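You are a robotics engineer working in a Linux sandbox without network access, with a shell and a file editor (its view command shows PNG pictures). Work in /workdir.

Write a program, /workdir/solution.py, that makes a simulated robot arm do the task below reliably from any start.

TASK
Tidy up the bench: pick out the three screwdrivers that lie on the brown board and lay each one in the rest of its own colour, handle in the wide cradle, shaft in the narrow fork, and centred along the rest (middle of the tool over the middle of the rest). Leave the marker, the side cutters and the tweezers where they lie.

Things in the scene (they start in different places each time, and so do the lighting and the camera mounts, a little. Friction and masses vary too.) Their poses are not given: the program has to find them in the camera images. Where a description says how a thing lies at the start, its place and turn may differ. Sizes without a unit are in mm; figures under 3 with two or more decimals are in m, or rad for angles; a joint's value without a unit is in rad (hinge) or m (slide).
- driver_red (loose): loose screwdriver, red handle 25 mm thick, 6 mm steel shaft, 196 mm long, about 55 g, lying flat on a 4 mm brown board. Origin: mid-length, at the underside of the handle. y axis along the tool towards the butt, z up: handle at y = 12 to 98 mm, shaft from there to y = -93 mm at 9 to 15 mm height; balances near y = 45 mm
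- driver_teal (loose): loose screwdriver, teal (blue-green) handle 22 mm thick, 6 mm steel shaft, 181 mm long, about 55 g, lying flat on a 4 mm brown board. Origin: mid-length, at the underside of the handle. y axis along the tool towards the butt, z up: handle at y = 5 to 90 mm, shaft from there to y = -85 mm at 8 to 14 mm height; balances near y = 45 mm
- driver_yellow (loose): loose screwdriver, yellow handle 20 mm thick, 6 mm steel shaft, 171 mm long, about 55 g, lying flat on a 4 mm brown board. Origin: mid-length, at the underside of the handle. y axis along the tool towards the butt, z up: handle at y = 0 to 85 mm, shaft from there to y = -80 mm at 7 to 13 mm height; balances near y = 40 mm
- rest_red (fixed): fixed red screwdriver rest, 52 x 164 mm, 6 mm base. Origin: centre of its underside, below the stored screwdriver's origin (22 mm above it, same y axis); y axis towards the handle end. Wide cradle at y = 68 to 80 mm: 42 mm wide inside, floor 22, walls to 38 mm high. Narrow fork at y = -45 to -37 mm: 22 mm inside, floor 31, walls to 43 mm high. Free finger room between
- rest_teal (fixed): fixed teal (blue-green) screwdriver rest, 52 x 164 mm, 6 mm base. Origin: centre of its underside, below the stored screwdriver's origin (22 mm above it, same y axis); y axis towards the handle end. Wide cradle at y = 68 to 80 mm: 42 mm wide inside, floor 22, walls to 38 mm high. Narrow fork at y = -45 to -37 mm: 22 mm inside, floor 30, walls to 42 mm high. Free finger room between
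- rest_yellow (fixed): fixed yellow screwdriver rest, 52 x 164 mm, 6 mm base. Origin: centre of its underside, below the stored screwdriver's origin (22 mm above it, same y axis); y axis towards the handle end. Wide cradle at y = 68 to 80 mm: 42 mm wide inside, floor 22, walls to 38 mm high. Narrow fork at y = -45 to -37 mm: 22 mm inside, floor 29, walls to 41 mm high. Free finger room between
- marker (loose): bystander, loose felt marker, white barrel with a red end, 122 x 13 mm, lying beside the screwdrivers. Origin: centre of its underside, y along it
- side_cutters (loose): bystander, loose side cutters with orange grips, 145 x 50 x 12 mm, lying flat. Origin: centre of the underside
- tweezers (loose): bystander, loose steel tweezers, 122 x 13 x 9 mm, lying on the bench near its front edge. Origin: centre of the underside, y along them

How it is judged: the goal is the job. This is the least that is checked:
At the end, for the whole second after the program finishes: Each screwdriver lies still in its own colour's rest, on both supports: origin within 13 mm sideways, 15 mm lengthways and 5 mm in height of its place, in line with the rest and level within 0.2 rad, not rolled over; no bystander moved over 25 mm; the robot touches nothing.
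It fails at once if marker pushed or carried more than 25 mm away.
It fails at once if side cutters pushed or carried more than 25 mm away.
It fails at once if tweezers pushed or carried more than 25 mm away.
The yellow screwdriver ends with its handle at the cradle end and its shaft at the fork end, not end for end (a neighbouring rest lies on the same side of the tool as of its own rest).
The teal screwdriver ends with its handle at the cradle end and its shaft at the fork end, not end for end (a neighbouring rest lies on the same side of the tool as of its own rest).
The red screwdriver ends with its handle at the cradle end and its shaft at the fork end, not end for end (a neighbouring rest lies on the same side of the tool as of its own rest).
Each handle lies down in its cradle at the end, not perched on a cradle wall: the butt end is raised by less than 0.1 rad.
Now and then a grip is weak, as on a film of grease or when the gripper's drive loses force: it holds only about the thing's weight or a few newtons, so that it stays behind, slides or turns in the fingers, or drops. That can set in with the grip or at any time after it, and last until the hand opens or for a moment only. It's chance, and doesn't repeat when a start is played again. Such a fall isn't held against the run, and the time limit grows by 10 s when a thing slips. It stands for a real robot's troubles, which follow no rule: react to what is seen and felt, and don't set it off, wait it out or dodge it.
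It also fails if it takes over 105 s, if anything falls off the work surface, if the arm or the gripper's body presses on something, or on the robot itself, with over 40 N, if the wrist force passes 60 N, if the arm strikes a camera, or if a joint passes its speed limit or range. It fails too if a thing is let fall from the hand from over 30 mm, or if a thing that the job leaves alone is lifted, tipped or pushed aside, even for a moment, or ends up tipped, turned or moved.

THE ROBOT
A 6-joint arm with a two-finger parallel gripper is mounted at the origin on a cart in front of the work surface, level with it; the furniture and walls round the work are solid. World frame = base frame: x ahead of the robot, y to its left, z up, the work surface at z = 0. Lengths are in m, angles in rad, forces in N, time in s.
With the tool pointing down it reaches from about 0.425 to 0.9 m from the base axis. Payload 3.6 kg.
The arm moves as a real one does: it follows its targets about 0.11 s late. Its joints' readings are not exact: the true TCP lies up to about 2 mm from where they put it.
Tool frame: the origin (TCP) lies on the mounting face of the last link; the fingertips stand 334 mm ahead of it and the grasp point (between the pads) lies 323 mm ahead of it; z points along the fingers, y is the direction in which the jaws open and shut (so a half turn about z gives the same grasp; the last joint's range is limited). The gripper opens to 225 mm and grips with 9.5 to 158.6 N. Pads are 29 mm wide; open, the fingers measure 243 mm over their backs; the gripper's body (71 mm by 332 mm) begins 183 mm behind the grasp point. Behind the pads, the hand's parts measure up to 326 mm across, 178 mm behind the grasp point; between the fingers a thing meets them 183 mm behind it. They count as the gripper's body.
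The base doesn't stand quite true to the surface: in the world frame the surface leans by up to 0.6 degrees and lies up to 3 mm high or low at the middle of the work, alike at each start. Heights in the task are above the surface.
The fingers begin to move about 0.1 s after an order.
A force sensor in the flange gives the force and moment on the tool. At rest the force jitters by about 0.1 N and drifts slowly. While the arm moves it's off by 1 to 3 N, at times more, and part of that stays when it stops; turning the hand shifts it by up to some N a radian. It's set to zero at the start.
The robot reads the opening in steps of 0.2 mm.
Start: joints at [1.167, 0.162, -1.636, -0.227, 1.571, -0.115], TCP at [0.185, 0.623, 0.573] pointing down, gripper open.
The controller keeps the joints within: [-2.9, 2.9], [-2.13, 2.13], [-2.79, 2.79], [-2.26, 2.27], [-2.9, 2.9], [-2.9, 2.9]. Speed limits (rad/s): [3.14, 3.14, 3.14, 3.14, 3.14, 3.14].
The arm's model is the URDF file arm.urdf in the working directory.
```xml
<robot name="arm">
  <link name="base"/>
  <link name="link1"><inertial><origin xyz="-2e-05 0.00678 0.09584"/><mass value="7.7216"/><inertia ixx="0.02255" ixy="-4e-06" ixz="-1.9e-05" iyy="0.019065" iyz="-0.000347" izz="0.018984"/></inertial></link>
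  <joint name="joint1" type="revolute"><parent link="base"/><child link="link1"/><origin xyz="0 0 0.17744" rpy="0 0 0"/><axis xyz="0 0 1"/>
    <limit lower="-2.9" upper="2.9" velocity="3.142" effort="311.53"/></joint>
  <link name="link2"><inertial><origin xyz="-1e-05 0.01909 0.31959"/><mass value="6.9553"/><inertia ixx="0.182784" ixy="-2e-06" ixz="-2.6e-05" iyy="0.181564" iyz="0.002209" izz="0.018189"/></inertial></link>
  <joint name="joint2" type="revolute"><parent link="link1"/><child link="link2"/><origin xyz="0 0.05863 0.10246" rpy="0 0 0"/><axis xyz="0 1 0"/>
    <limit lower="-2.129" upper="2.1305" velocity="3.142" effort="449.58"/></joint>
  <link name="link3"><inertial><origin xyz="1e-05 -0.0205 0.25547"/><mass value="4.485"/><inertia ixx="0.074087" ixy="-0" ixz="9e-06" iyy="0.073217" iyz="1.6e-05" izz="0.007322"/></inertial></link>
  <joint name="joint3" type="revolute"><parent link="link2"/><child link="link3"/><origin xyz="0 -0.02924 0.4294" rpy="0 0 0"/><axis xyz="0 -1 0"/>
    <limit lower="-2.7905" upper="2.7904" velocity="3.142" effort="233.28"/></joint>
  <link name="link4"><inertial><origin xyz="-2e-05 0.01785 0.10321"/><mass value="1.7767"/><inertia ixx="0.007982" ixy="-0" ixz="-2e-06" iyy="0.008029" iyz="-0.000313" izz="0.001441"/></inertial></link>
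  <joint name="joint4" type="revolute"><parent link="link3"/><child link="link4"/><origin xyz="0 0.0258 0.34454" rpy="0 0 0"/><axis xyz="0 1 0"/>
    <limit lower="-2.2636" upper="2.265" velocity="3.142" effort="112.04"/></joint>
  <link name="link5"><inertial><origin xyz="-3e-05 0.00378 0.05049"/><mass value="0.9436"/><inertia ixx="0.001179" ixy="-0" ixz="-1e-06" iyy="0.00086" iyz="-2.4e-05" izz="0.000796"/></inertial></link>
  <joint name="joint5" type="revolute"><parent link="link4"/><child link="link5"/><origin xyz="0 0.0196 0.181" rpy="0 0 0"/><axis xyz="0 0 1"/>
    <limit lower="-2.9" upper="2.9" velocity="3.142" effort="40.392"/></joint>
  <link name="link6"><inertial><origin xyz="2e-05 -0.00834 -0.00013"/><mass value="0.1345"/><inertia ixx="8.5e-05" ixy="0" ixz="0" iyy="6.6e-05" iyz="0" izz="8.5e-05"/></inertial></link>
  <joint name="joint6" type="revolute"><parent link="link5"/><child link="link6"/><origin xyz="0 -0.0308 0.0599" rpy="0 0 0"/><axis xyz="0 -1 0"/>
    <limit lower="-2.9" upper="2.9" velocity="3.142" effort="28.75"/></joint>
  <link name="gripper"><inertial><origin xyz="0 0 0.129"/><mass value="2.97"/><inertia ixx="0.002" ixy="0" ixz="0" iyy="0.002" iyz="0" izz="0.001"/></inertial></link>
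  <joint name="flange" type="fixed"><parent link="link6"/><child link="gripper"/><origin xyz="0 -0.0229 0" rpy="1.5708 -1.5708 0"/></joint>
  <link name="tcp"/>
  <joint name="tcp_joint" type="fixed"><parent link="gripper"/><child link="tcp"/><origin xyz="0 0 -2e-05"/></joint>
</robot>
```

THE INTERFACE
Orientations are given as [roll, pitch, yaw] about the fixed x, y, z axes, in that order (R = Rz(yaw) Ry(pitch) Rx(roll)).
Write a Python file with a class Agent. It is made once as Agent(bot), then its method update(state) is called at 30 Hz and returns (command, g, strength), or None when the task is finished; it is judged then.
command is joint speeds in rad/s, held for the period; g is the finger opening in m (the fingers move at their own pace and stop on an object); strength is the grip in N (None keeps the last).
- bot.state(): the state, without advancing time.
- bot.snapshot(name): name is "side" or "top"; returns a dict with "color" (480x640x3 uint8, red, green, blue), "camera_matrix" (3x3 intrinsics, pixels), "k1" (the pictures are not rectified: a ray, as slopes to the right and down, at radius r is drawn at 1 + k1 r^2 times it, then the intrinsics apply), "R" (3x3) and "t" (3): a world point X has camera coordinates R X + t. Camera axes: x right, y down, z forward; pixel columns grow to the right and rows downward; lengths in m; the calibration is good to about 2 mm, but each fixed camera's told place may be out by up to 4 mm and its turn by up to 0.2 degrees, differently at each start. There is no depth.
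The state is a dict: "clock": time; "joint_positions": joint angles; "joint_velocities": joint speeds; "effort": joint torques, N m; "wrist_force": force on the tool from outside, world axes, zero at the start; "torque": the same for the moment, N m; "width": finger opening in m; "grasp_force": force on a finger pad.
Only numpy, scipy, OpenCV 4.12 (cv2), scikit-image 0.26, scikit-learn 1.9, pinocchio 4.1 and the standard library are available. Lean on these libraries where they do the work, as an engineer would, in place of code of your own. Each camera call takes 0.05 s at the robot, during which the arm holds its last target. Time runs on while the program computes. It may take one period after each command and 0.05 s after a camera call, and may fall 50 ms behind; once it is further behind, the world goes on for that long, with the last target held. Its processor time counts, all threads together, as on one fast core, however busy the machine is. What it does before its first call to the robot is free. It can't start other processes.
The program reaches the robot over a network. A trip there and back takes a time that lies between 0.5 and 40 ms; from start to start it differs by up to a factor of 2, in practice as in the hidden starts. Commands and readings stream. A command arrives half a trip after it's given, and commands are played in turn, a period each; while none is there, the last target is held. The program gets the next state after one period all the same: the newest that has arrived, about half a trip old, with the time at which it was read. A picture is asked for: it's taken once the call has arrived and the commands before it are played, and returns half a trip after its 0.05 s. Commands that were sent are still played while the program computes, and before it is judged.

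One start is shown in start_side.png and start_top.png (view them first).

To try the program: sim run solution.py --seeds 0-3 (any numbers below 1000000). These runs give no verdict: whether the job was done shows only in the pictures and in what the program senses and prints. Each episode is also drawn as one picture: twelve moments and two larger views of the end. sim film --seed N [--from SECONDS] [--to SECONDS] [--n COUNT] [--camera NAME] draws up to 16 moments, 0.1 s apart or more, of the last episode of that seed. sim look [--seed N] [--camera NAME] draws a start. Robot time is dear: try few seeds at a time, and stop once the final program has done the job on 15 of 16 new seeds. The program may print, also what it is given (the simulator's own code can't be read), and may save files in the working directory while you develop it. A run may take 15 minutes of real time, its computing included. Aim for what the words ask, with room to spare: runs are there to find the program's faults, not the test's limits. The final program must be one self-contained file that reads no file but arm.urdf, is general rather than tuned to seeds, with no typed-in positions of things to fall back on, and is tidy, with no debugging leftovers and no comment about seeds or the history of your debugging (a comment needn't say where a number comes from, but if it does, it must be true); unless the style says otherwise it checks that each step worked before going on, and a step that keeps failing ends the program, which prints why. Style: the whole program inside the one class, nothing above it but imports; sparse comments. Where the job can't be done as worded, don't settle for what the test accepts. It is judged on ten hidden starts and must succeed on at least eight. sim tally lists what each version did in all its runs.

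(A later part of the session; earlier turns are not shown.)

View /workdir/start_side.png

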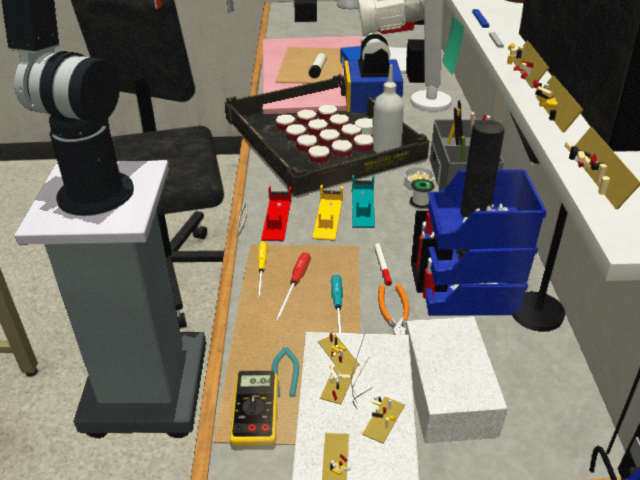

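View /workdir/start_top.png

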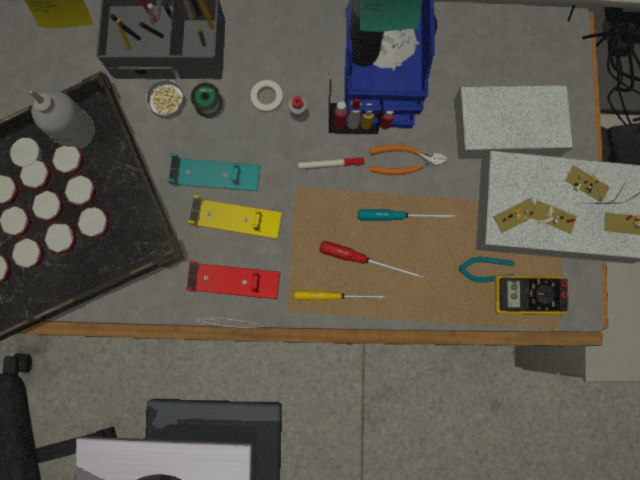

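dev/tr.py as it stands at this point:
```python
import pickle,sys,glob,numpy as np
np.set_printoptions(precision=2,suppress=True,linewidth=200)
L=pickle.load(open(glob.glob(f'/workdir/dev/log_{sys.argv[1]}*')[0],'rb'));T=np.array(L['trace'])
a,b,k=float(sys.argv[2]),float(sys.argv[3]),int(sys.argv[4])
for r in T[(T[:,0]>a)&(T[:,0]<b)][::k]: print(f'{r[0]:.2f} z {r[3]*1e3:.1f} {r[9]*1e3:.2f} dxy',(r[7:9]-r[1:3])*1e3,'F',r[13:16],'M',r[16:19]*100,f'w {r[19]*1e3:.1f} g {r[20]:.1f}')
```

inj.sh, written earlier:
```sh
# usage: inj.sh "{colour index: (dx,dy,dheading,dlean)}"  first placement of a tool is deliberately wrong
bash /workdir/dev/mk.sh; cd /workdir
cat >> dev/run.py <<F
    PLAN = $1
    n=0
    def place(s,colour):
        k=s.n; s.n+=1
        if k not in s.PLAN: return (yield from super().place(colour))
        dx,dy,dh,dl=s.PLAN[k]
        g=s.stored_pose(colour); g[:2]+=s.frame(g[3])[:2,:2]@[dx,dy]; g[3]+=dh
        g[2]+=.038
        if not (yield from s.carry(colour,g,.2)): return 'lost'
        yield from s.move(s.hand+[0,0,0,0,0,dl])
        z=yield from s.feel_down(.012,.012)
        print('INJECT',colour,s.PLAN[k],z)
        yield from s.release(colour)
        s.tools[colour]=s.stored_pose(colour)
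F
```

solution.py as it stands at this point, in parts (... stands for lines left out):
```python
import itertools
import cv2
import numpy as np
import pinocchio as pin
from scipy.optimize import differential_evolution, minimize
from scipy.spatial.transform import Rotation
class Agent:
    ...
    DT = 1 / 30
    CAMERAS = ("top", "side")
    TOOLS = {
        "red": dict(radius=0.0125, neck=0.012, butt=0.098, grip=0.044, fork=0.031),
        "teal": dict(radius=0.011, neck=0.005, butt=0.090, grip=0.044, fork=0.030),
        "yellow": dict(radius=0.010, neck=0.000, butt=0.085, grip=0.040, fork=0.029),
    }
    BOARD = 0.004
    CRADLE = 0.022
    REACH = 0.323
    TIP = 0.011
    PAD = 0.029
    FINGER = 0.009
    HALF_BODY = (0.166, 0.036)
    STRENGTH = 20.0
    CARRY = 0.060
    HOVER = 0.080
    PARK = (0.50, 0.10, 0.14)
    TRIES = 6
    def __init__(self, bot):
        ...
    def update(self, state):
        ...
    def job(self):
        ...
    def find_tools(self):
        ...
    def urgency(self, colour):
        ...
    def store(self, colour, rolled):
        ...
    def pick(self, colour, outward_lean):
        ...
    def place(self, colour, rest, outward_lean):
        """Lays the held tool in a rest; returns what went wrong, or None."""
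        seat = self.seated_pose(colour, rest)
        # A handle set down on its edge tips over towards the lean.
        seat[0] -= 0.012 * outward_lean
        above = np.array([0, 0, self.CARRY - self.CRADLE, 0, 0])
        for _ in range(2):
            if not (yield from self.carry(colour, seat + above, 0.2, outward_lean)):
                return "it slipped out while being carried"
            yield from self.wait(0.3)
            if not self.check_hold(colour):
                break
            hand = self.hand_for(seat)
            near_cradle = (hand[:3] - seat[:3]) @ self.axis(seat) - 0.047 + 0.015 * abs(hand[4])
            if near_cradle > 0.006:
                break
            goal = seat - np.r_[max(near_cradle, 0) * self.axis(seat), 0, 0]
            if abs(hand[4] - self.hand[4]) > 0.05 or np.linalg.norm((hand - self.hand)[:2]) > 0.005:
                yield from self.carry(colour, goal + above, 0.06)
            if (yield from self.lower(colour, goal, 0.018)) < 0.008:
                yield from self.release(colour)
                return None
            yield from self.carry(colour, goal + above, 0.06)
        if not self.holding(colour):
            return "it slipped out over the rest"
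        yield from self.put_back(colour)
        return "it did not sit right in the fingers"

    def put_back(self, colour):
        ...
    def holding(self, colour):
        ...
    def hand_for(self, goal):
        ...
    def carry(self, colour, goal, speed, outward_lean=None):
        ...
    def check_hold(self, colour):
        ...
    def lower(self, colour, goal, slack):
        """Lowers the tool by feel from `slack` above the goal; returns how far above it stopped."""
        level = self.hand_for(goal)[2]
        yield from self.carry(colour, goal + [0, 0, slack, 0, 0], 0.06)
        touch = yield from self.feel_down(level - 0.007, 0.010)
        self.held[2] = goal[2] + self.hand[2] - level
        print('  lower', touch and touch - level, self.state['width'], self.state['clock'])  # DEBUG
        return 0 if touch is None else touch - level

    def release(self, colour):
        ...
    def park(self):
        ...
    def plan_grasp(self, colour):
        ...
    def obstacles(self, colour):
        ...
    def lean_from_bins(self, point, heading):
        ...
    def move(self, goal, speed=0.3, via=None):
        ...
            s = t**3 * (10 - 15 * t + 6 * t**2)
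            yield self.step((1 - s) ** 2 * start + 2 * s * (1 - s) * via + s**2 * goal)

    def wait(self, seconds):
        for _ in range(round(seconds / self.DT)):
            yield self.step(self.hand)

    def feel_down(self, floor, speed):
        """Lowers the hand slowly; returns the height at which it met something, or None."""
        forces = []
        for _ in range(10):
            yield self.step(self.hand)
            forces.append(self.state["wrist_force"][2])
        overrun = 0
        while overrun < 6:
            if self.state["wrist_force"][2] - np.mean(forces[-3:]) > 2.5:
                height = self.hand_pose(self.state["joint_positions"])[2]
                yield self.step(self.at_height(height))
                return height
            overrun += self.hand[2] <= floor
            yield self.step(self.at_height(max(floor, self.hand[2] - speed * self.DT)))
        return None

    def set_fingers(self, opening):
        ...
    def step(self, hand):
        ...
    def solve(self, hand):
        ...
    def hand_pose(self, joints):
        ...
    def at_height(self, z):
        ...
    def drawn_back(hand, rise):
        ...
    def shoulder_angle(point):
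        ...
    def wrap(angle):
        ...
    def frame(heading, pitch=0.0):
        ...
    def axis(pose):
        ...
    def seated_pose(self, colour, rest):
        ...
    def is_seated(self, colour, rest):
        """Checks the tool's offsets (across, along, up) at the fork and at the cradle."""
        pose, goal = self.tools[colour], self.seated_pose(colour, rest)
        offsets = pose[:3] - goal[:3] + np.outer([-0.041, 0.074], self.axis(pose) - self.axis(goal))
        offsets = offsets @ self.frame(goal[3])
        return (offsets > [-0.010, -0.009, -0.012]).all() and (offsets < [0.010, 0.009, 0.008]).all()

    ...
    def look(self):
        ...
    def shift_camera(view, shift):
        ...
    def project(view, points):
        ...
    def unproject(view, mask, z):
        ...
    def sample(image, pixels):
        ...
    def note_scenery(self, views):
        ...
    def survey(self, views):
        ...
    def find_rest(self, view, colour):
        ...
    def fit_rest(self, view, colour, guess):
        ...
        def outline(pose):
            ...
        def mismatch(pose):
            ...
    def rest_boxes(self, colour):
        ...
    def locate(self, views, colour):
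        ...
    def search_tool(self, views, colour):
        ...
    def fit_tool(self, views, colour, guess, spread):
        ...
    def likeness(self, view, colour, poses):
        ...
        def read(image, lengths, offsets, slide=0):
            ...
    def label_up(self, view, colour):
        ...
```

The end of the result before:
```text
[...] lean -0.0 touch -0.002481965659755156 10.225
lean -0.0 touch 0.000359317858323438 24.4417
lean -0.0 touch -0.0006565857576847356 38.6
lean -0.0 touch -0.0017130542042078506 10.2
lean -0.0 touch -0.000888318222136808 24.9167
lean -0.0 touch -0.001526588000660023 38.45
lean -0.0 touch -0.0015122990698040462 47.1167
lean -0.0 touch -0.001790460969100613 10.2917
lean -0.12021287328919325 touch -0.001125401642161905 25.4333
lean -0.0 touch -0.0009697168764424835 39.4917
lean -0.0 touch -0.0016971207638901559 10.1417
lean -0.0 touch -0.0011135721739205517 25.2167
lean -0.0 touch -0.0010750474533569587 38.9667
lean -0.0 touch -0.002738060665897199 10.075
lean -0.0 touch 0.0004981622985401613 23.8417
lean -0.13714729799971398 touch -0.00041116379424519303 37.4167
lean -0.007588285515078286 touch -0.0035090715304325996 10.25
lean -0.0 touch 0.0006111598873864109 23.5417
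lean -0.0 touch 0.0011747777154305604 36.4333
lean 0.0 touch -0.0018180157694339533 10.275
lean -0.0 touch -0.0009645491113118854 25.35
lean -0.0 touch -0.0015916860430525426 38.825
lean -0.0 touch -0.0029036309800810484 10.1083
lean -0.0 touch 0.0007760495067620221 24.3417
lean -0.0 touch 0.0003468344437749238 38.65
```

```bash
cd /workdir/dev; python tr.py 20951_1881 39.3 40.9 3 | cut -c1-20,38-; echo;  python tr.py 20989 14.9 19.5 5| cut -c1-20,38-; grep -A45 'seed 16: ' o1.txt | tail -16; sim tally
```

View /workdir/pics/film_27_16.png

```text
39.32 z 12.8 17.77 dF [0.68 0.09 0.99] M [ 0.44 -2.94 -0.14] w 42.1 g 0.0
39.42 z 12.8 16.44 dF [0.24 0.02 0.36] M [ 1.94 -1.4   0.08] w 42.1 g 0.0
39.52 z 12.8 15.63 dF [0.44 0.11 0.46] M [ 1.79 -0.24 -0.78] w 42.1 g 0.0
39.62 z 12.8 15.15 dF [-0.05 -0.26  0.82] M [-0.83 -1.27 -0.58] w 37.5 g 0.0
39.72 z 12.8 14.88 dF [-0.11 -0.4   0.65] M [-1.04 -1.27 -0.26] w 25.2 g 0.0
39.82 z 12.8 14.77 dF [ 0.12 -0.06  7.8 ] M [-0.06 14.8  -0.53] w 18.8 g 19.9
39.92 z 13.0 14.77 dF [-0.52  0.09  9.12] M [ 5.97 24.88  0.12] w 18.8 g 20.0
40.02 z 16.4 14.40 dF [0.45 0.2  0.8 ] M [ 2.24 -2.58  0.5 ] w 18.8 g 3.9
40.12 z 24.5 14.19 dF [ 0.99  0.05 -0.78] M [-6.95 -5.86 -0.28] w 18.8 g 3.7
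40.22 z 36.4 16.36 dF [ 0.05  0.64 -2.92] M [12.24  6.79 -0.46] w 18.8 g 3.7
40.32 z 49.3 26.74 dF [ 0.83 -0.11 -0.53] M [-1.65 -2.88 -0.69] w 18.8 g 3.6
40.42 z 60.2 39.94 dF [0.13 0.19 0.48] M [-1.19 -3.26 -0.47] w 4.6 g 0.0
40.52 z 66.8 51.76 dF [1.42 0.42 0.81] M [-0.8  -2.45 -0.45] w 0.5 g 0.0
40.62 z 68.7 60.66 dF [1.1  0.1  1.12] M [-1.13 -1.8   0.07] w 0.5 g 0.0
40.72 z 69.4 65.83 dF [ 0.57 -0.01  1.12] M [-2.2  -4.93  0.22] w 0.5 g 0.0
40.82 z 74.4 67.86 dF [ 0.56 -0.29 -0.98] M [-0.18 -3.39 -0.65] w 0.5 g 0.0

14.91 z 70.2 70.71 dF [ 0.26 -0.26 -0.09] M [-1.49 -3.53  0.43] w 23.4 g 19.9
15.18 z 66.0 70.17 d[ 0.09 -0.16  0.76] M [-2.58 -3.67  0.21] w 23.4 g 19.9
15.35 z 56.2 66.74 d[ 1.17 -0.02  2.06] M [ -1.99 -18.37   0.12] w 23.4 g 19.9
15.52 z 50.4 56.48 d[ 0.86 -0.44 -0.21] M [-1.   -1.75  1.02] w 23.4 g 19.9
15.68 z 50.2 51.19 d[ 0.45  0.03 -0.06] M [-1.   -3.87  0.88] w 23.4 g 19.9
15.85 z 50.2 50.87 d[0.42 0.16 0.1 ] M [-1.92 -5.32  1.6 ] w 23.4 g 19.9
16.02 z 49.2 50.73 d[ 0.43 -0.11  0.09] M [-2.1  -3.19  1.11] w 23.4 g 19.9
16.18 z 47.5 49.46 d[0.64 0.23 0.31] M [ 0.07 -3.85  3.22] w 23.4 g 19.9
16.35 z 45.8 47.66 dF [ 0.76 -0.02 -0.12] M [-0.96 -4.97  1.88] w 23.4 g 19.9
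16.52 z 44.2 45.98 dF [ 0.58  0.09 -0.13] M [ 0.17 -3.23  1.74] w 23.4 g 19.9
16.68 z 42.5 44.32 dF [ 0.5  -0.11  0.07] M [-1.12 -4.07  1.46] w 23.4 g 19.9
16.85 z 40.8 42.66 dF [ 0.56 -0.43  0.61] M [-1.44 -3.58  0.56] w 23.4 g 19.9
17.02 z 39.2 40.99 dF [0.46 0.   0.18] M [-1.91 -4.43  0.88] w 23.4 g 19.9
17.18 z 37.5 39.33 dF [0.36 0.02 0.14] M [ 0.03 -4.39  0.97] w 23.4 g 19.9
17.35 z 35.8 37.66 dF [0.28 0.2  0.3 ] M [-0.6  -3.51  0.98] w 23.4 g 13.8
17.52 z 34.2 36.00 dF [ 0.71 -0.06  0.55] M [ 0.83 -4.29  1.77] w 23.4 g 13.8
17.68 z 32.5 34.39 dF [0.94 0.17 0.49] M [-0.73 -4.74  1.99] w 23.4 g 13.8
17.85 z 30.8 32.69 dF [0.63 0.01 0.47] M [-2.81 -3.77  1.19] w 23.4 g 13.8
18.02 z 29.2 31.13 dF [-0.05 -0.26  2.13] M [-0.15  9.04  0.57] w 23.4 g 13.8
18.18 z 27.5 29.46 dF [ 0.88 -0.34  2.24] M [-1.52 -5.34  0.89] w 23.4 g 13.8
18.35 z 25.8 27.77 dF [ 1.12 -0.13  1.88] M [  0.05 -16.27   1.22] w 23.4 g 13.8
18.52 z 25.2 26.07 dF [0.94 0.33 1.78] M [ -0.69 -15.56   1.38] w 23.4 g 13.8
18.68 z 25.2 25.63 dF [0.64 0.1  1.96] M [ 0.24 -7.22  0.92] w 23.4 g 13.8
18.85 z 25.2 25.62 dF [ 0.3  -0.16  1.16] M [1.14 0.83 1.66] w 28.0 g 0.0
19.02 z 25.2 25.62 dF [ 0.41 -0.28  0.48] M [-0.29 -2.82  1.06] w 42.1 g 0.0
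19.18 z 25.2 25.62 dF [0.45 0.05 0.87] M [ 0.31 -3.71  0.92] w 42.9 g 0.0
19.35 z 33.1 25.62 dF [0.67 0.01 1.  ] M [-0.73 -5.61  0.69] w 43.1 g 0.0
      lower 0.00035364776641029494 0.02112 45.3667
      see red [ 0.6466 -0.1083  0.0327  1.5153  0.0507] 0.82 [-0.5 -0.4 -1.8  5.4 50.7]
      see teal [ 0.5475 -0.1388  0.0293  1.6876  0.0479] 0.78 [ 0.8  4.2 -3.7 -0.5 47.9]
      see yellow [ 0.4066 -0.1281  0.0299  1.6529  0.0293] 0.77 [ 0.3  1.6 -2.1 17.2 29.3]
      label red -0.1 0.18
      label teal 0.1 0.41
      label yellow -0.1 0.26
    Done: all three screwdrivers lie in their rests.
seed 17: ran (49.68 s, 4.18 s of it while the program computed)
  peaks (forces smoothed over 0.04 s; joint_speed as a share of its limit): {'wrist_N': 18.13, 'joint_speed': 0.39}
  printed:
    log 20992_1941_0c
      see red [ 0.4242 -0.3979  0.0184  1.6203  0.0245] 0.85 
      see teal [ 0.4798 -0.3402  0.0156  1.4265  0.0121] 0.81 
      see yellow [ 0.5308 -0.453   0.0166  1.6987  0.0077] 0.68 
      pick teal [ 0.4861 -0.2966  0.0162] 0.044 0.0 lean -0.0 touch -0.0029036309800810484 10.1083
version 1, dev/grab.py: 2 runs, on seeds 0-1; peak wrist force 0 N, highest fall 0 mm, largest shift of a thing to be left alone 0 mm
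version 2, dev/grab.py: 6 runs, on seeds 2-7; peak wrist force 0 N, highest fall 0 mm, largest shift of a thing to be left alone 0 mm
version 3, dev/run.py: 1 runs, on seeds 0; peak wrist force 60 N, highest fall 0 mm, largest shift of a thing to be left alone 0 mm
version 4, dev/run.py: 1 runs, on seeds 0; peak wrist force 46 N, highest fall 0 mm, largest shift of a thing to be left alone 0 mm
version 5, dev/run.py: 4 runs, on seeds 1-4; peak wrist force 19 N, highest fall 0 mm, largest shift of a thing to be left alone 0 mm
version 6, dev/run.py: 1 runs, on seeds 5; peak wrist force 14 N, highest fall 0 mm, largest shift of a thing to be left alone 0 mm
version 7, dev/run.py: 1 runs, on seeds 6; peak wrist force 24 N, highest fall 3 mm, largest shift of a thing to be left alone 0 mm
version 8, dev/run.py: 1 runs, on seeds 7; peak wrist force 68 N, highest fall 0 mm, largest shift of a thing to be left alone 0 mm
version 9, dev/run.py: 1 runs, on seeds 8; peak wrist force 54 N, highest fall 0 mm, largest shift of a thing to be left alone 0 mm
version 10, dev/run.py: 1 runs, on seeds 8; peak wrist force 35 N, highest fall 0 mm, largest shift of a thing to be left alone 0 mm
version 11, dev/run.py: 8 runs, on seeds 10-17; peak wrist force 19 N, highest fall 0 mm, largest shift of a thing to be left alone 0 mm
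The program as it stands hasn't run.
```

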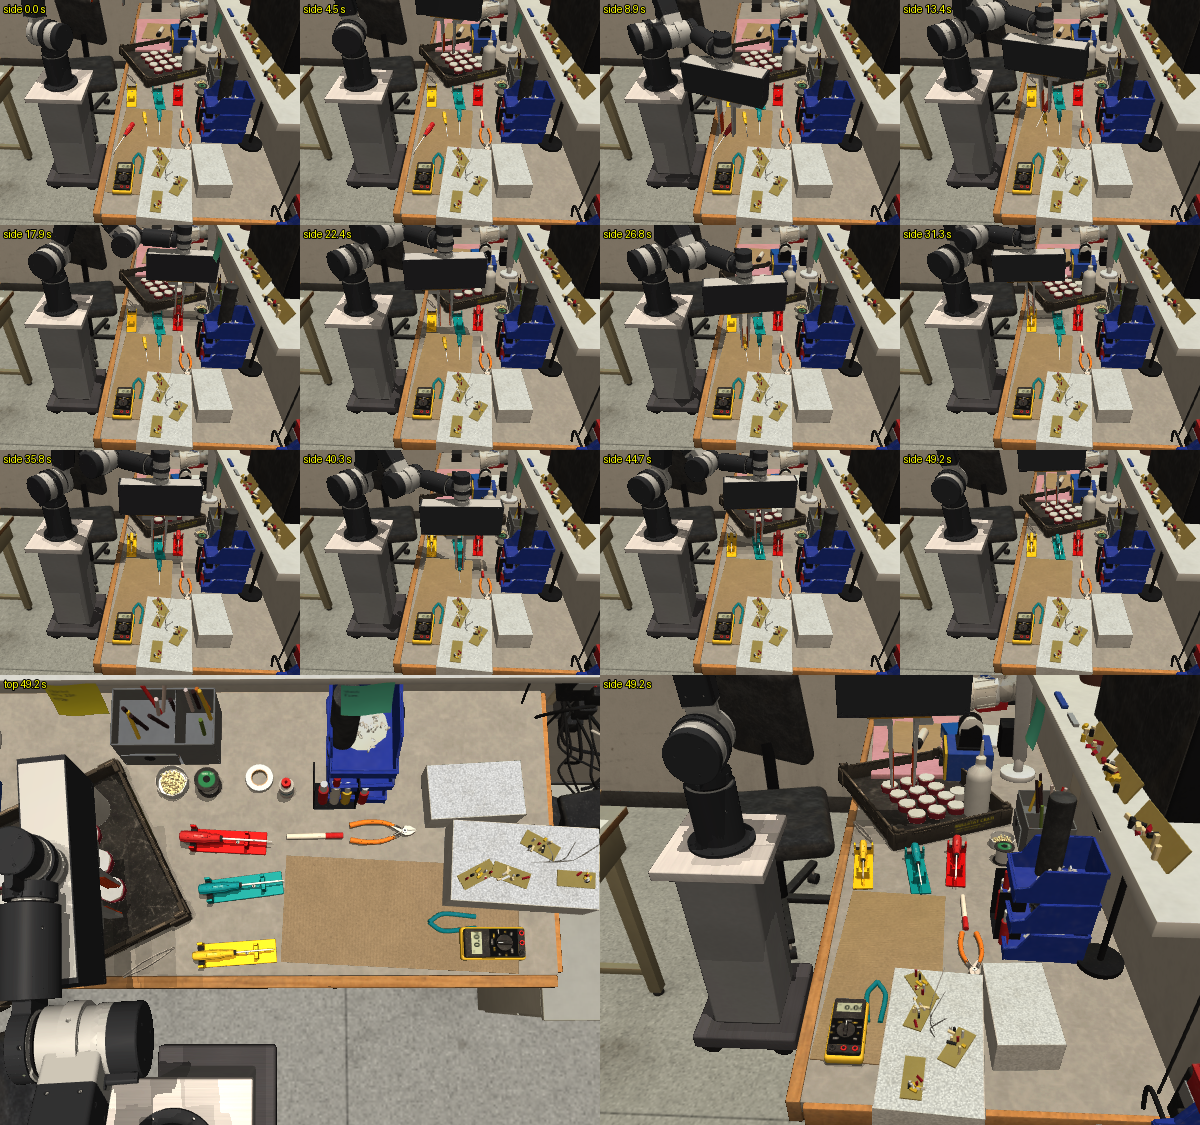

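```bash
cd /workdir; python - <<'E'
s=open('solution.py').read()
def rep(a,b,n=1):
    global s
    assert s.count(a)==n,(a,s.count(a))
    s=s.replace(a,b)
rep('''            if (yield from self.lower(colour, goal, 0.018)) < 0.008:
''','''            short = yield from self.lower(colour, goal, 0.028)
            if not self.holding(colour):
                break
            if short < 0.008:
''')
rep('''        touch = yield from self.feel_down(level - 0.007, 0.010)
''','''        touch = yield from self.feel_down(level - 0.007, 0.010, lambda: self.holding(colour))
''')
rep("def feel_down(self, floor, speed):","def feel_down(self, floor, speed, go_on=lambda: True):")
rep("while overrun < 6:","while overrun < 6 and go_on():")
open('solution.py','w').write(s)
E
bash dev/inj.sh "{0:(0,-.036,0,0)}"; cat >> dev/run.py <<'E'
    k=0
    def feel_down(s,floor,speed,*a):
        if speed==0.010:
            s.k+=1
            if s.k==2:
                print('INJECT drop'); yield from s.wait(.3); s.opening=.034; yield from s.wait(.3); s.opening=0
        return (yield from super().feel_down(floor,speed,*a))
E
sim run dev/run.py --seeds 18 | grep -v -E 'see [a-z]* \[ *0\.[0-9]* *-0\.[34]'
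```

```text
seed 18: stopped at 12.27 s: the program stopped with an error, or used up its computing time (12.27 s, 2.06 s of it while the program computed)
  peaks (forces smoothed over 0.04 s; joint_speed as a share of its limit): {'wrist_N': 15.63, 'joint_speed': 0.44}
  printed:
    Traceback (most recent call last):
      File "/workdir/dev/run.py", line 674, in update
        r=super().update(st)
      File "/workdir/dev/run.py", line 59, in update
        speeds = next(self.steps, None)
      File "/workdir/dev/run.py", line 79, in job
        fault = yield from self.store(colour, colour in rolled)
                ^^^^^^^^^^^^^^^^^^^^^^^^^^^^^^^^^^^^^^^^^^^^^^^
      File "/workdir/dev/run.py", line 119, in store
        return (yield from self.pick(colour, leans[0])) or (yield from self.place(colour, rest, leans[1]))
                                                                       ~~~~~~~~~~^^^^^^^^^^^^^^^^^^^^^^^^
    TypeError: Agent.place() takes 2 positional arguments but 4 were given
    log 21075_2076_0f
      pick teal [ 0.4228 -0.4142  0.0159] 0.044 0.0 lean -0.0 touch -0.001823228518117101 10.0333
      width 0.02112 19.984112083911896 [ 0.4362 -1.2983  4.2523]
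seed 18 drawn, picture: /workdir/pics/film_28_18.png
1 run
```

```bash
cd /workdir; sed -i 's/def place(s,colour)/def place(s,colour,*a)/; s/super().place(colour)/super().place(colour,*a)/; s/s.stored_pose(colour)/s.seated_pose(colour,colour)/g' dev/run.py; sim run dev/run.py --seeds 18 | grep -v -E 'see [a-z]* \[ *0\.[0-9]* *-0\.[34]'
```

```text
seed 18: ran (70.25 s, 4.45 s of it while the program computed)
  peaks (forces smoothed over 0.04 s; joint_speed as a share of its limit): {'wrist_N': 16.71, 'joint_speed': 0.44}
  printed:
    log 21093_2111_d4
      pick teal [ 0.4228 -0.4142  0.0159] 0.044 0.0 lean -0.0 touch -0.0018216126414419692 10.125
      width 0.02112 19.983943104743958 [ 0.4028 -0.7984  4.4527]
    INJECT teal (0, -0.036, 0, 0) 0.02906843980250473
      see teal [ 0.6459 -0.136   0.0307  1.622  -0.1051] 0.59 [  -1.4  -33.5   -2.3   34.1 -105.1]
      label red 0.0 0.17
      label teal 0.2 0.37
      label yellow 0.1 0.19
    20.8 s, teal screwdriver: it does not lie right in its own rest.
      pick teal [ 0.6437 -0.0923  0.0261] 0.044 0.006 lean 0.0 touch None 24.875
      width 0.02112 19.970422089099884 [-0.2725 -0.9176  0.6792]
      held [ 0.0007 -0.0001  0.0001  0.002  -0.0228] 0.64 0.02112 26.8083
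      lower 0.003923484726481533 0.02112 30.2833
      see teal [ 0.6466 -0.1031  0.0316  1.5899  0.0592] 0.77 [-0.7 -0.6 -1.4  2.  59.2]
      label red 0.1 0.17
      label teal 0.0 0.36
      label yellow 0.0 0.19
      pick red [ 0.4932 -0.3082  0.0176] 0.047 0.0 lean -0.0 touch -0.0010770921845090764 36.8833
      width 0.02343 19.94950622320175 [ 0.5358 -1.2433  3.5913]
      held [-0.0004 -0.0018  0.0023  0.0036  0.0131] 0.63 0.02343 40.65
    INJECT drop
      lower None 0.00825 42.1167
      see red [ 0.4456 -0.1192  0.0336  1.397   0.0445] 0.81 [  8.4   0.3  -0.9 -12.9  44.5]
      see teal [ 0.6464 -0.1031  0.0316  1.5916  0.0584] 0.78 [-0.8 -0.6 -1.4  3.7 58.4]
      label red -0.1 0.19
      label teal 0.0 0.37
      label yellow 0.1 0.18
    43.6 s, red screwdriver: it slipped out over the rest.
      pick yellow [ 0.5729 -0.3557  0.0136] 0.041999999999999996 0.0 lean -0.09949397525518748 touch -0.0013929552108173995 49.05
      width 0.01947 19.492226969450712 [ 0.1884 -0.3218  1.0509]
      see red [ 0.4453 -0.1192  0.0335  1.3981  0.0577] 0.82 [  8.1   0.3  -1.  -11.9  57.7]
      see teal [ 0.6466 -0.1032  0.0315  1.5886  0.0637] 0.78 [-0.7 -0.7 -1.5  0.7 63.7]
      label red -0.1 0.18
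      label teal 0.0 0.36
      label yellow 0.0 0.19
    53.3 s, yellow screwdriver: it slipped out while being lifted.
      pick yellow [ 0.5712 -0.3539  0.0133] 0.041999999999999996 0.0 lean -0.08959508226602593 touch -0.0014076623224061474 57.9167
      width 0.019305 19.545869822613895 [-0.0993 -0.6856  1.17  ]
      held [ 0.0014 -0.0007  0.0005  0.0017  0.0445] 0.67 0.01881 61.8167
      lower None 0.01881 66.425
      see red [ 0.4451 -0.1193  0.0336  1.4014  0.0561] 0.81 [ 7.9  0.2 -0.9 -8.6 56.1]
      see teal [ 0.6467 -0.1031  0.0313  1.5913  0.0717] 0.77 [-0.6 -0.6 -1.7  3.4 71.7]
      see yellow [ 0.5551 -0.1226  0.0303  1.6529  0.0533] 0.75 [ 0.2  0.1 -1.7 16.1 53.3]
      label red 0.0 0.19
      label teal 0.0 0.37
      label yellow 0.0 0.17
    Done: all three screwdrivers lie in their rests.
seed 18 drawn, picture: /workdir/pics/film_29_18.png
1 run
```

```bash
cd /workdir; sed -i 's/(offsets > \[-0.010, -0.009, -0.012\]).all() and (offsets < \[0.010, 0.009, 0.008\]).all()/(np.abs(offsets) < [0.007, 0.008, 0.012]).all()/' solution.py; cp solution.py dev/solution_debug.py; sed -i '/# DEBUG/d' solution.py; grep -n "print\|offsets" solution.py; awk 'length>120' solution.py; sim run solution.py --seeds 100-107
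```

```text
61:            print(f"Stopped: {reason}.")
89:                print(f"{self.state['clock']:.1f} s, {colour} screwdriver: {fault}.")
90:        print("Done: all three screwdrivers lie in their rests.")
415:        """Checks the tool's offsets (across, along, up) at the fork and at the cradle."""
417:        offsets = pose[:3] - goal[:3] + np.outer([-0.041, 0.074], self.axis(pose) - self.axis(goal))
418:        offsets = offsets @ self.frame(goal[3])
419:        return (np.abs(offsets) < [0.007, 0.008, 0.012]).all()
616:        def read(image, lengths, offsets, slide=0):
617:            length, offset = (a.ravel()[:, None] for a in np.meshgrid(lengths, offsets, indexing="ij"))
seed 100: ran (52.29 s, 2.9 s of it while the program computed)
  peaks (forces smoothed over 0.04 s; joint_speed as a share of its limit): {'wrist_N': 15.63, 'joint_speed': 0.54}
  printed:
    Done: all three screwdrivers lie in their rests.
seed 101: ran (51.64 s, 2.85 s of it while the program computed)
  peaks (forces smoothed over 0.04 s; joint_speed as a share of its limit): {'wrist_N': 14.86, 'joint_speed': 0.42}
  printed:
    Done: all three screwdrivers lie in their rests.
seed 102: ran (59.15 s, 3.01 s of it while the program computed)
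  peaks (forces smoothed over 0.04 s; joint_speed as a share of its limit): {'wrist_N': 17.84, 'joint_speed': 0.37}
  printed:
    14.3 s, teal screwdriver: it slipped out while being lifted.
    Done: all three screwdrivers lie in their rests.
seed 103: ran (49.22 s, 2.74 s of it while the program computed)
  peaks (forces smoothed over 0.04 s; joint_speed as a share of its limit): {'wrist_N': 18.61, 'joint_speed': 0.51}
  printed:
    Done: all three screwdrivers lie in their rests.
seed 104: ran (51.81 s, 2.83 s of it while the program computed)
  peaks (forces smoothed over 0.04 s; joint_speed as a share of its limit): {'wrist_N': 14.46, 'joint_speed': 0.4}
  printed:
    Done: all three screwdrivers lie in their rests.
seed 105: ran (51.28 s, 3.03 s of it while the program computed)
  peaks (forces smoothed over 0.04 s; joint_speed as a share of its limit): {'wrist_N': 14.03, 'joint_speed': 0.43}
  printed:
    Done: all three screwdrivers lie in their rests.
seed 106: ran (50.29 s, 2.88 s of it while the program computed)
  peaks (forces smoothed over 0.04 s; joint_speed as a share of its limit): {'wrist_N': 14.21, 'joint_speed': 0.39}
  printed:
    Done: all three screwdrivers lie in their rests.
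seed 107: ran (50.35 s, 2.69 s of it while the program computed)
  peaks (forces smoothed over 0.04 s; joint_speed as a share of its limit): {'wrist_N': 18.23, 'joint_speed': 0.45}
  printed:
    Done: all three screwdrivers lie in their rests.
seed 100 drawn, picture: /workdir/pics/film_37_100.png
seed 101 drawn, picture: /workdir/pics/film_37_101.png
seed 102 drawn, picture: /workdir/pics/film_37_102.png
seed 103 drawn, picture: /workdir/pics/film_37_103.png
seed 104 drawn, picture: /workdir/pics/film_37_104.png
seed 105 drawn, picture: /workdir/pics/film_37_105.png
seed 106 drawn, picture: /workdir/pics/film_37_106.png
seed 107 drawn, picture: /workdir/pics/film_37_107.png
8 run
```

```bash
cd /workdir; sim run solution.py --seeds 108-115 | grep -v drawn; sim tally | tail -3; python - <<'E'
import cv2,glob,numpy as np
ims=[]
for s in range(100,116):
    im=cv2.imread(glob.glob(f'pics/film_*_{s}.png')[0])
    a=cv2.resize(np.hstack([im[800:1000,150:430],im[800:1000,830:1000]])[:,:],None,fx=1.2,fy=1.2,interpolation=cv2.INTER_CUBIC)
    cv2.putText(a,str(s),(5,20),0,.7,(255,255,255),2); ims.append(a)
cv2.imwrite('dev/a.png',np.vstack([np.hstack(ims[i:i+4]) for i in range(0,16,4)]))
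E
```

View /workdir/dev/a.png

```text
seed 108: ran (50.81 s, 2.98 s of it while the program computed)
  peaks (forces smoothed over 0.04 s; joint_speed as a share of its limit): {'wrist_N': 18.91, 'joint_speed': 0.37}
  printed:
    Done: all three screwdrivers lie in their rests.
seed 109: ran (61.26 s, 3.81 s of it while the program computed)
  peaks (forces smoothed over 0.04 s; joint_speed as a share of its limit): {'wrist_N': 14.07, 'joint_speed': 0.41}
  printed:
    30.2 s, teal screwdriver: it slipped out while being carried.
    Done: all three screwdrivers lie in their rests.
seed 110: ran (60.61 s, 2.88 s of it while the program computed)
  peaks (forces smoothed over 0.04 s; joint_speed as a share of its limit): {'wrist_N': 18.54, 'joint_speed': 0.47}
  printed:
    14.4 s, red screwdriver: it slipped out while being lifted.
    Done: all three screwdrivers lie in their rests.
seed 111: ran (51.44 s, 2.83 s of it while the program computed)
  peaks (forces smoothed over 0.04 s; joint_speed as a share of its limit): {'wrist_N': 13.41, 'joint_speed': 0.35}
  printed:
    Done: all three screwdrivers lie in their rests.
seed 112: ran (51.07 s, 2.78 s of it while the program computed)
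  peaks (forces smoothed over 0.04 s; joint_speed as a share of its limit): {'wrist_N': 18.29, 'joint_speed': 0.47}
  printed:
    Done: all three screwdrivers lie in their rests.
seed 113: ran (51.28 s, 2.73 s of it while the program computed)
  peaks (forces smoothed over 0.04 s; joint_speed as a share of its limit): {'wrist_N': 14.51, 'joint_speed': 0.59}
  printed:
    Done: all three screwdrivers lie in their rests.
seed 114: ran (51.66 s, 2.86 s of it while the program computed)
  peaks (forces smoothed over 0.04 s; joint_speed as a share of its limit): {'wrist_N': 20.59, 'joint_speed': 0.51}
  printed:
    Done: all three screwdrivers lie in their rests.
seed 115: ran (51.23 s, 2.78 s of it while the program computed)
  peaks (forces smoothed over 0.04 s; joint_speed as a share of its limit): {'wrist_N': 17.6, 'joint_speed': 0.49}
  printed:
    Done: all three screwdrivers lie in their rests.
8 run
version 12, dev/run.py: 1 runs, on seeds 18; peak wrist force 16 N, highest fall 0 mm, largest shift of a thing to be left alone 0 mm
version 13, dev/run.py: 1 runs, on seeds 18; peak wrist force 17 N, highest fall 11 mm, largest shift of a thing to be left alone 0 mm
version 14, solution.py as it stands: 16 runs, on seeds 100-115; peak wrist force 21 N, highest fall 26 mm, largest shift of a thing to be left alone 0 mm
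```

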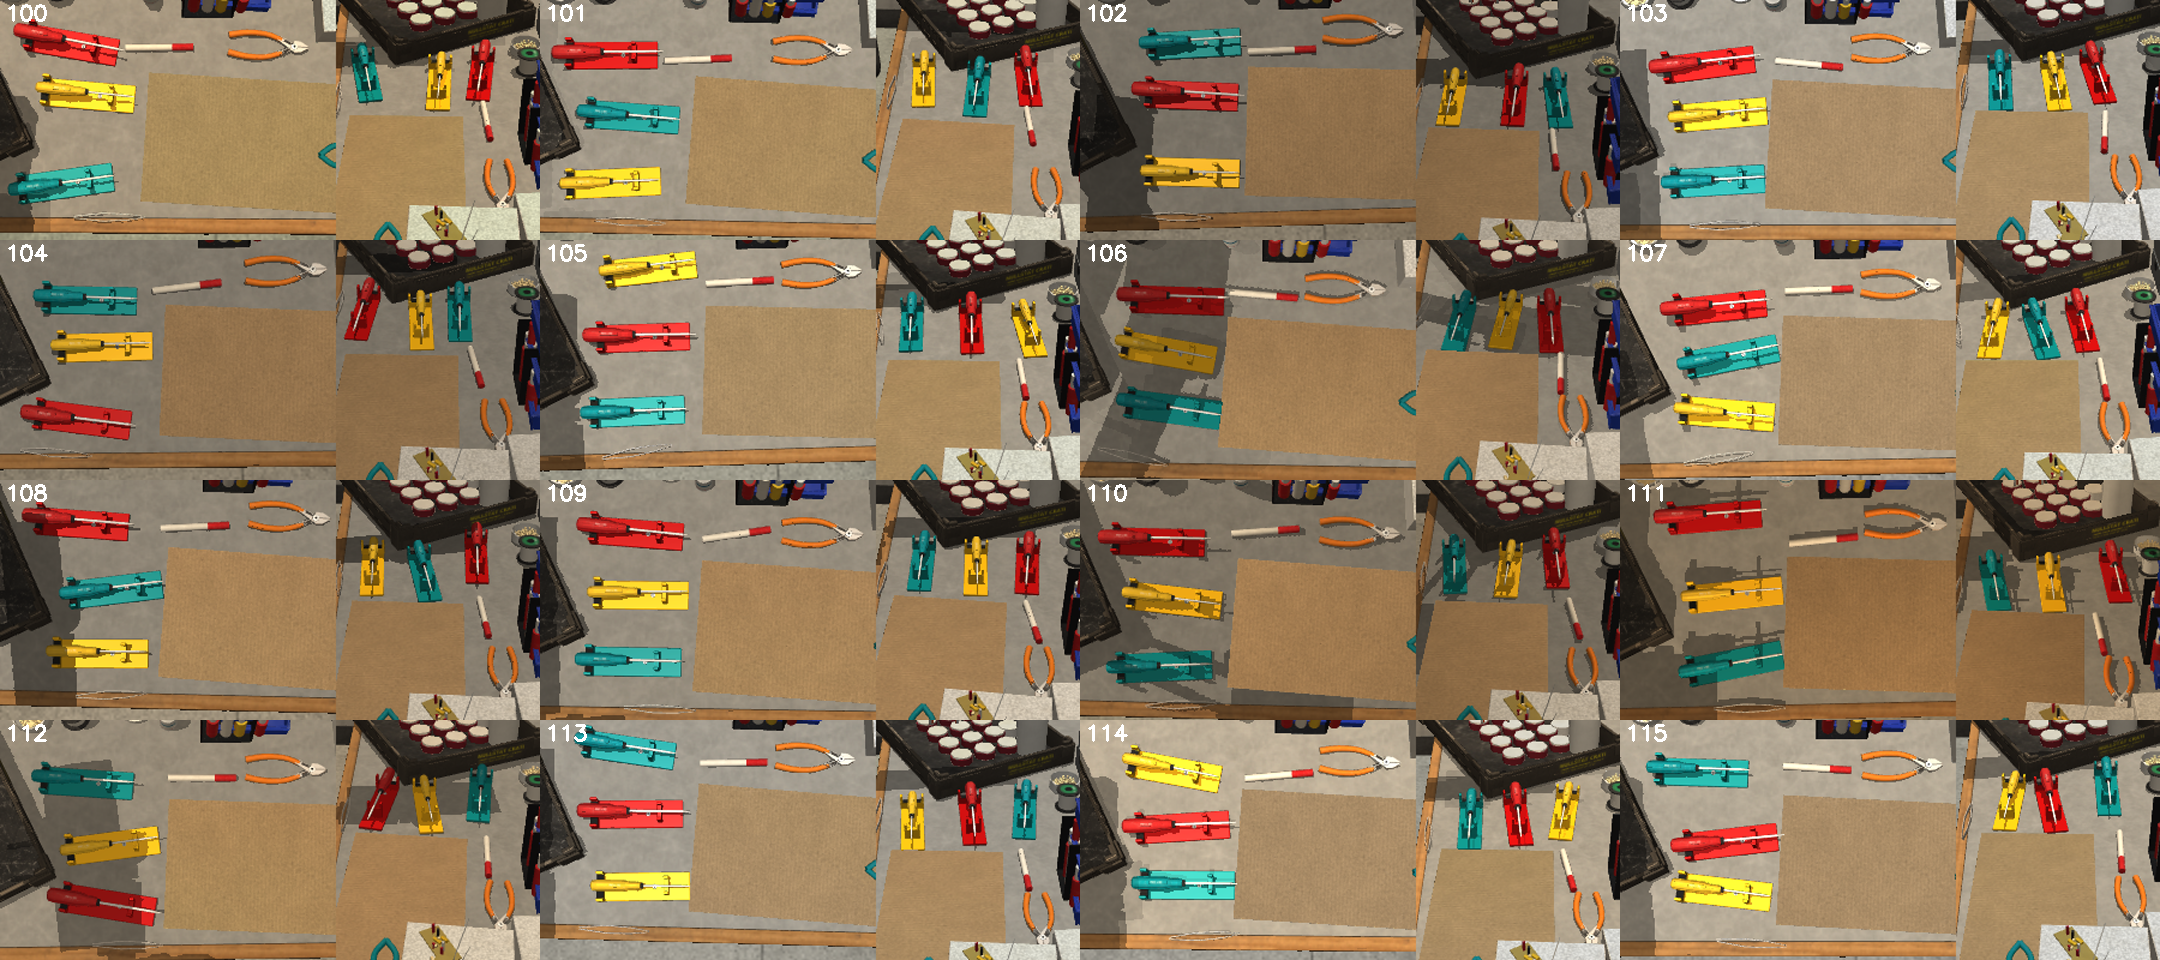

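```bash
cd /workdir; sim film --seed 109 --from 25 --to 28.3 --n 12; grep -n '#' solution.py | grep -v -e '----'; head -9 solution.py; rm -rf __pycache__
```

```text
picture: /workdir/pics/part_2_109.png
117:            # Swing far enough to tip the handle; the farther out, the more the elbow lets it lean in.
138:        # Offset so that, in a leaning grip, the upper finger does not press the handle down.
143:            # The wrist only fits under the wall shelf when the hand is low.
151:            # Joint friction swallows a short retreat, so lift clear and come down again.
172:        # A handle set down on its edge tips over towards the lean.
227:            # Line up early, but keep from passing over the things beyond the board.
626:        # Seen at a slant, the rounded butt's outline lies beyond the end of the axis.
import itertools

import cv2
import numpy as np
import pinocchio as pin
from scipy.optimize import differential_evolution, minimize
from scipy.spatial.transform import Rotation
```

View /workdir/pics/part_2_109.png

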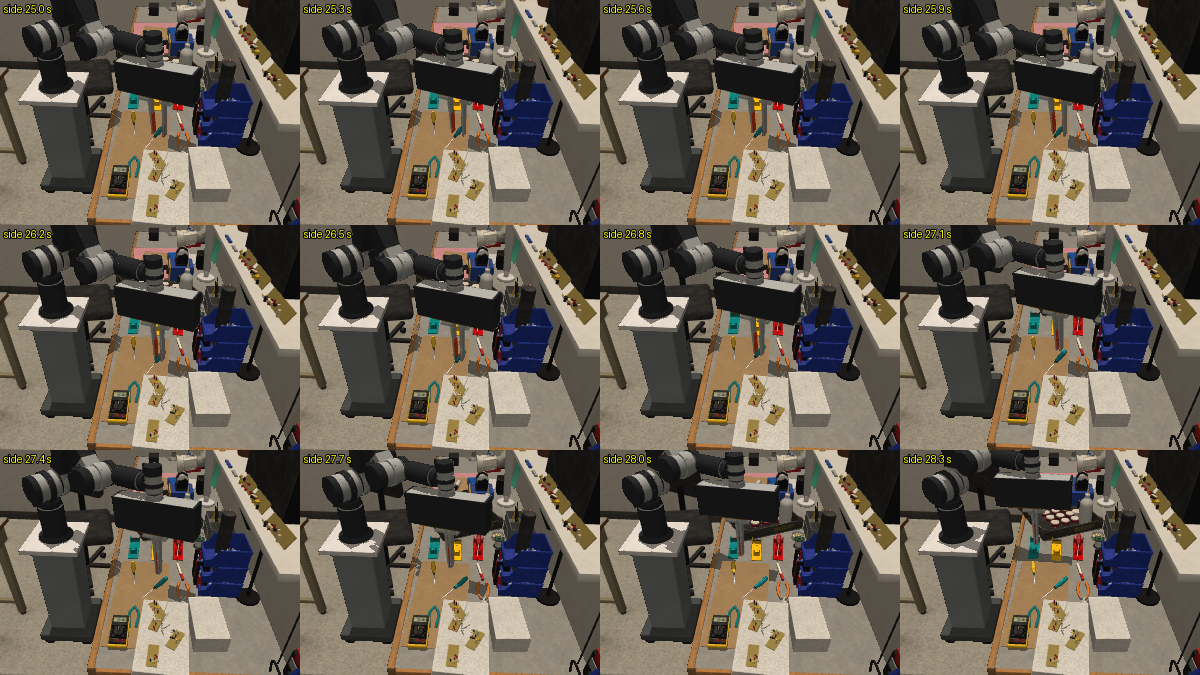

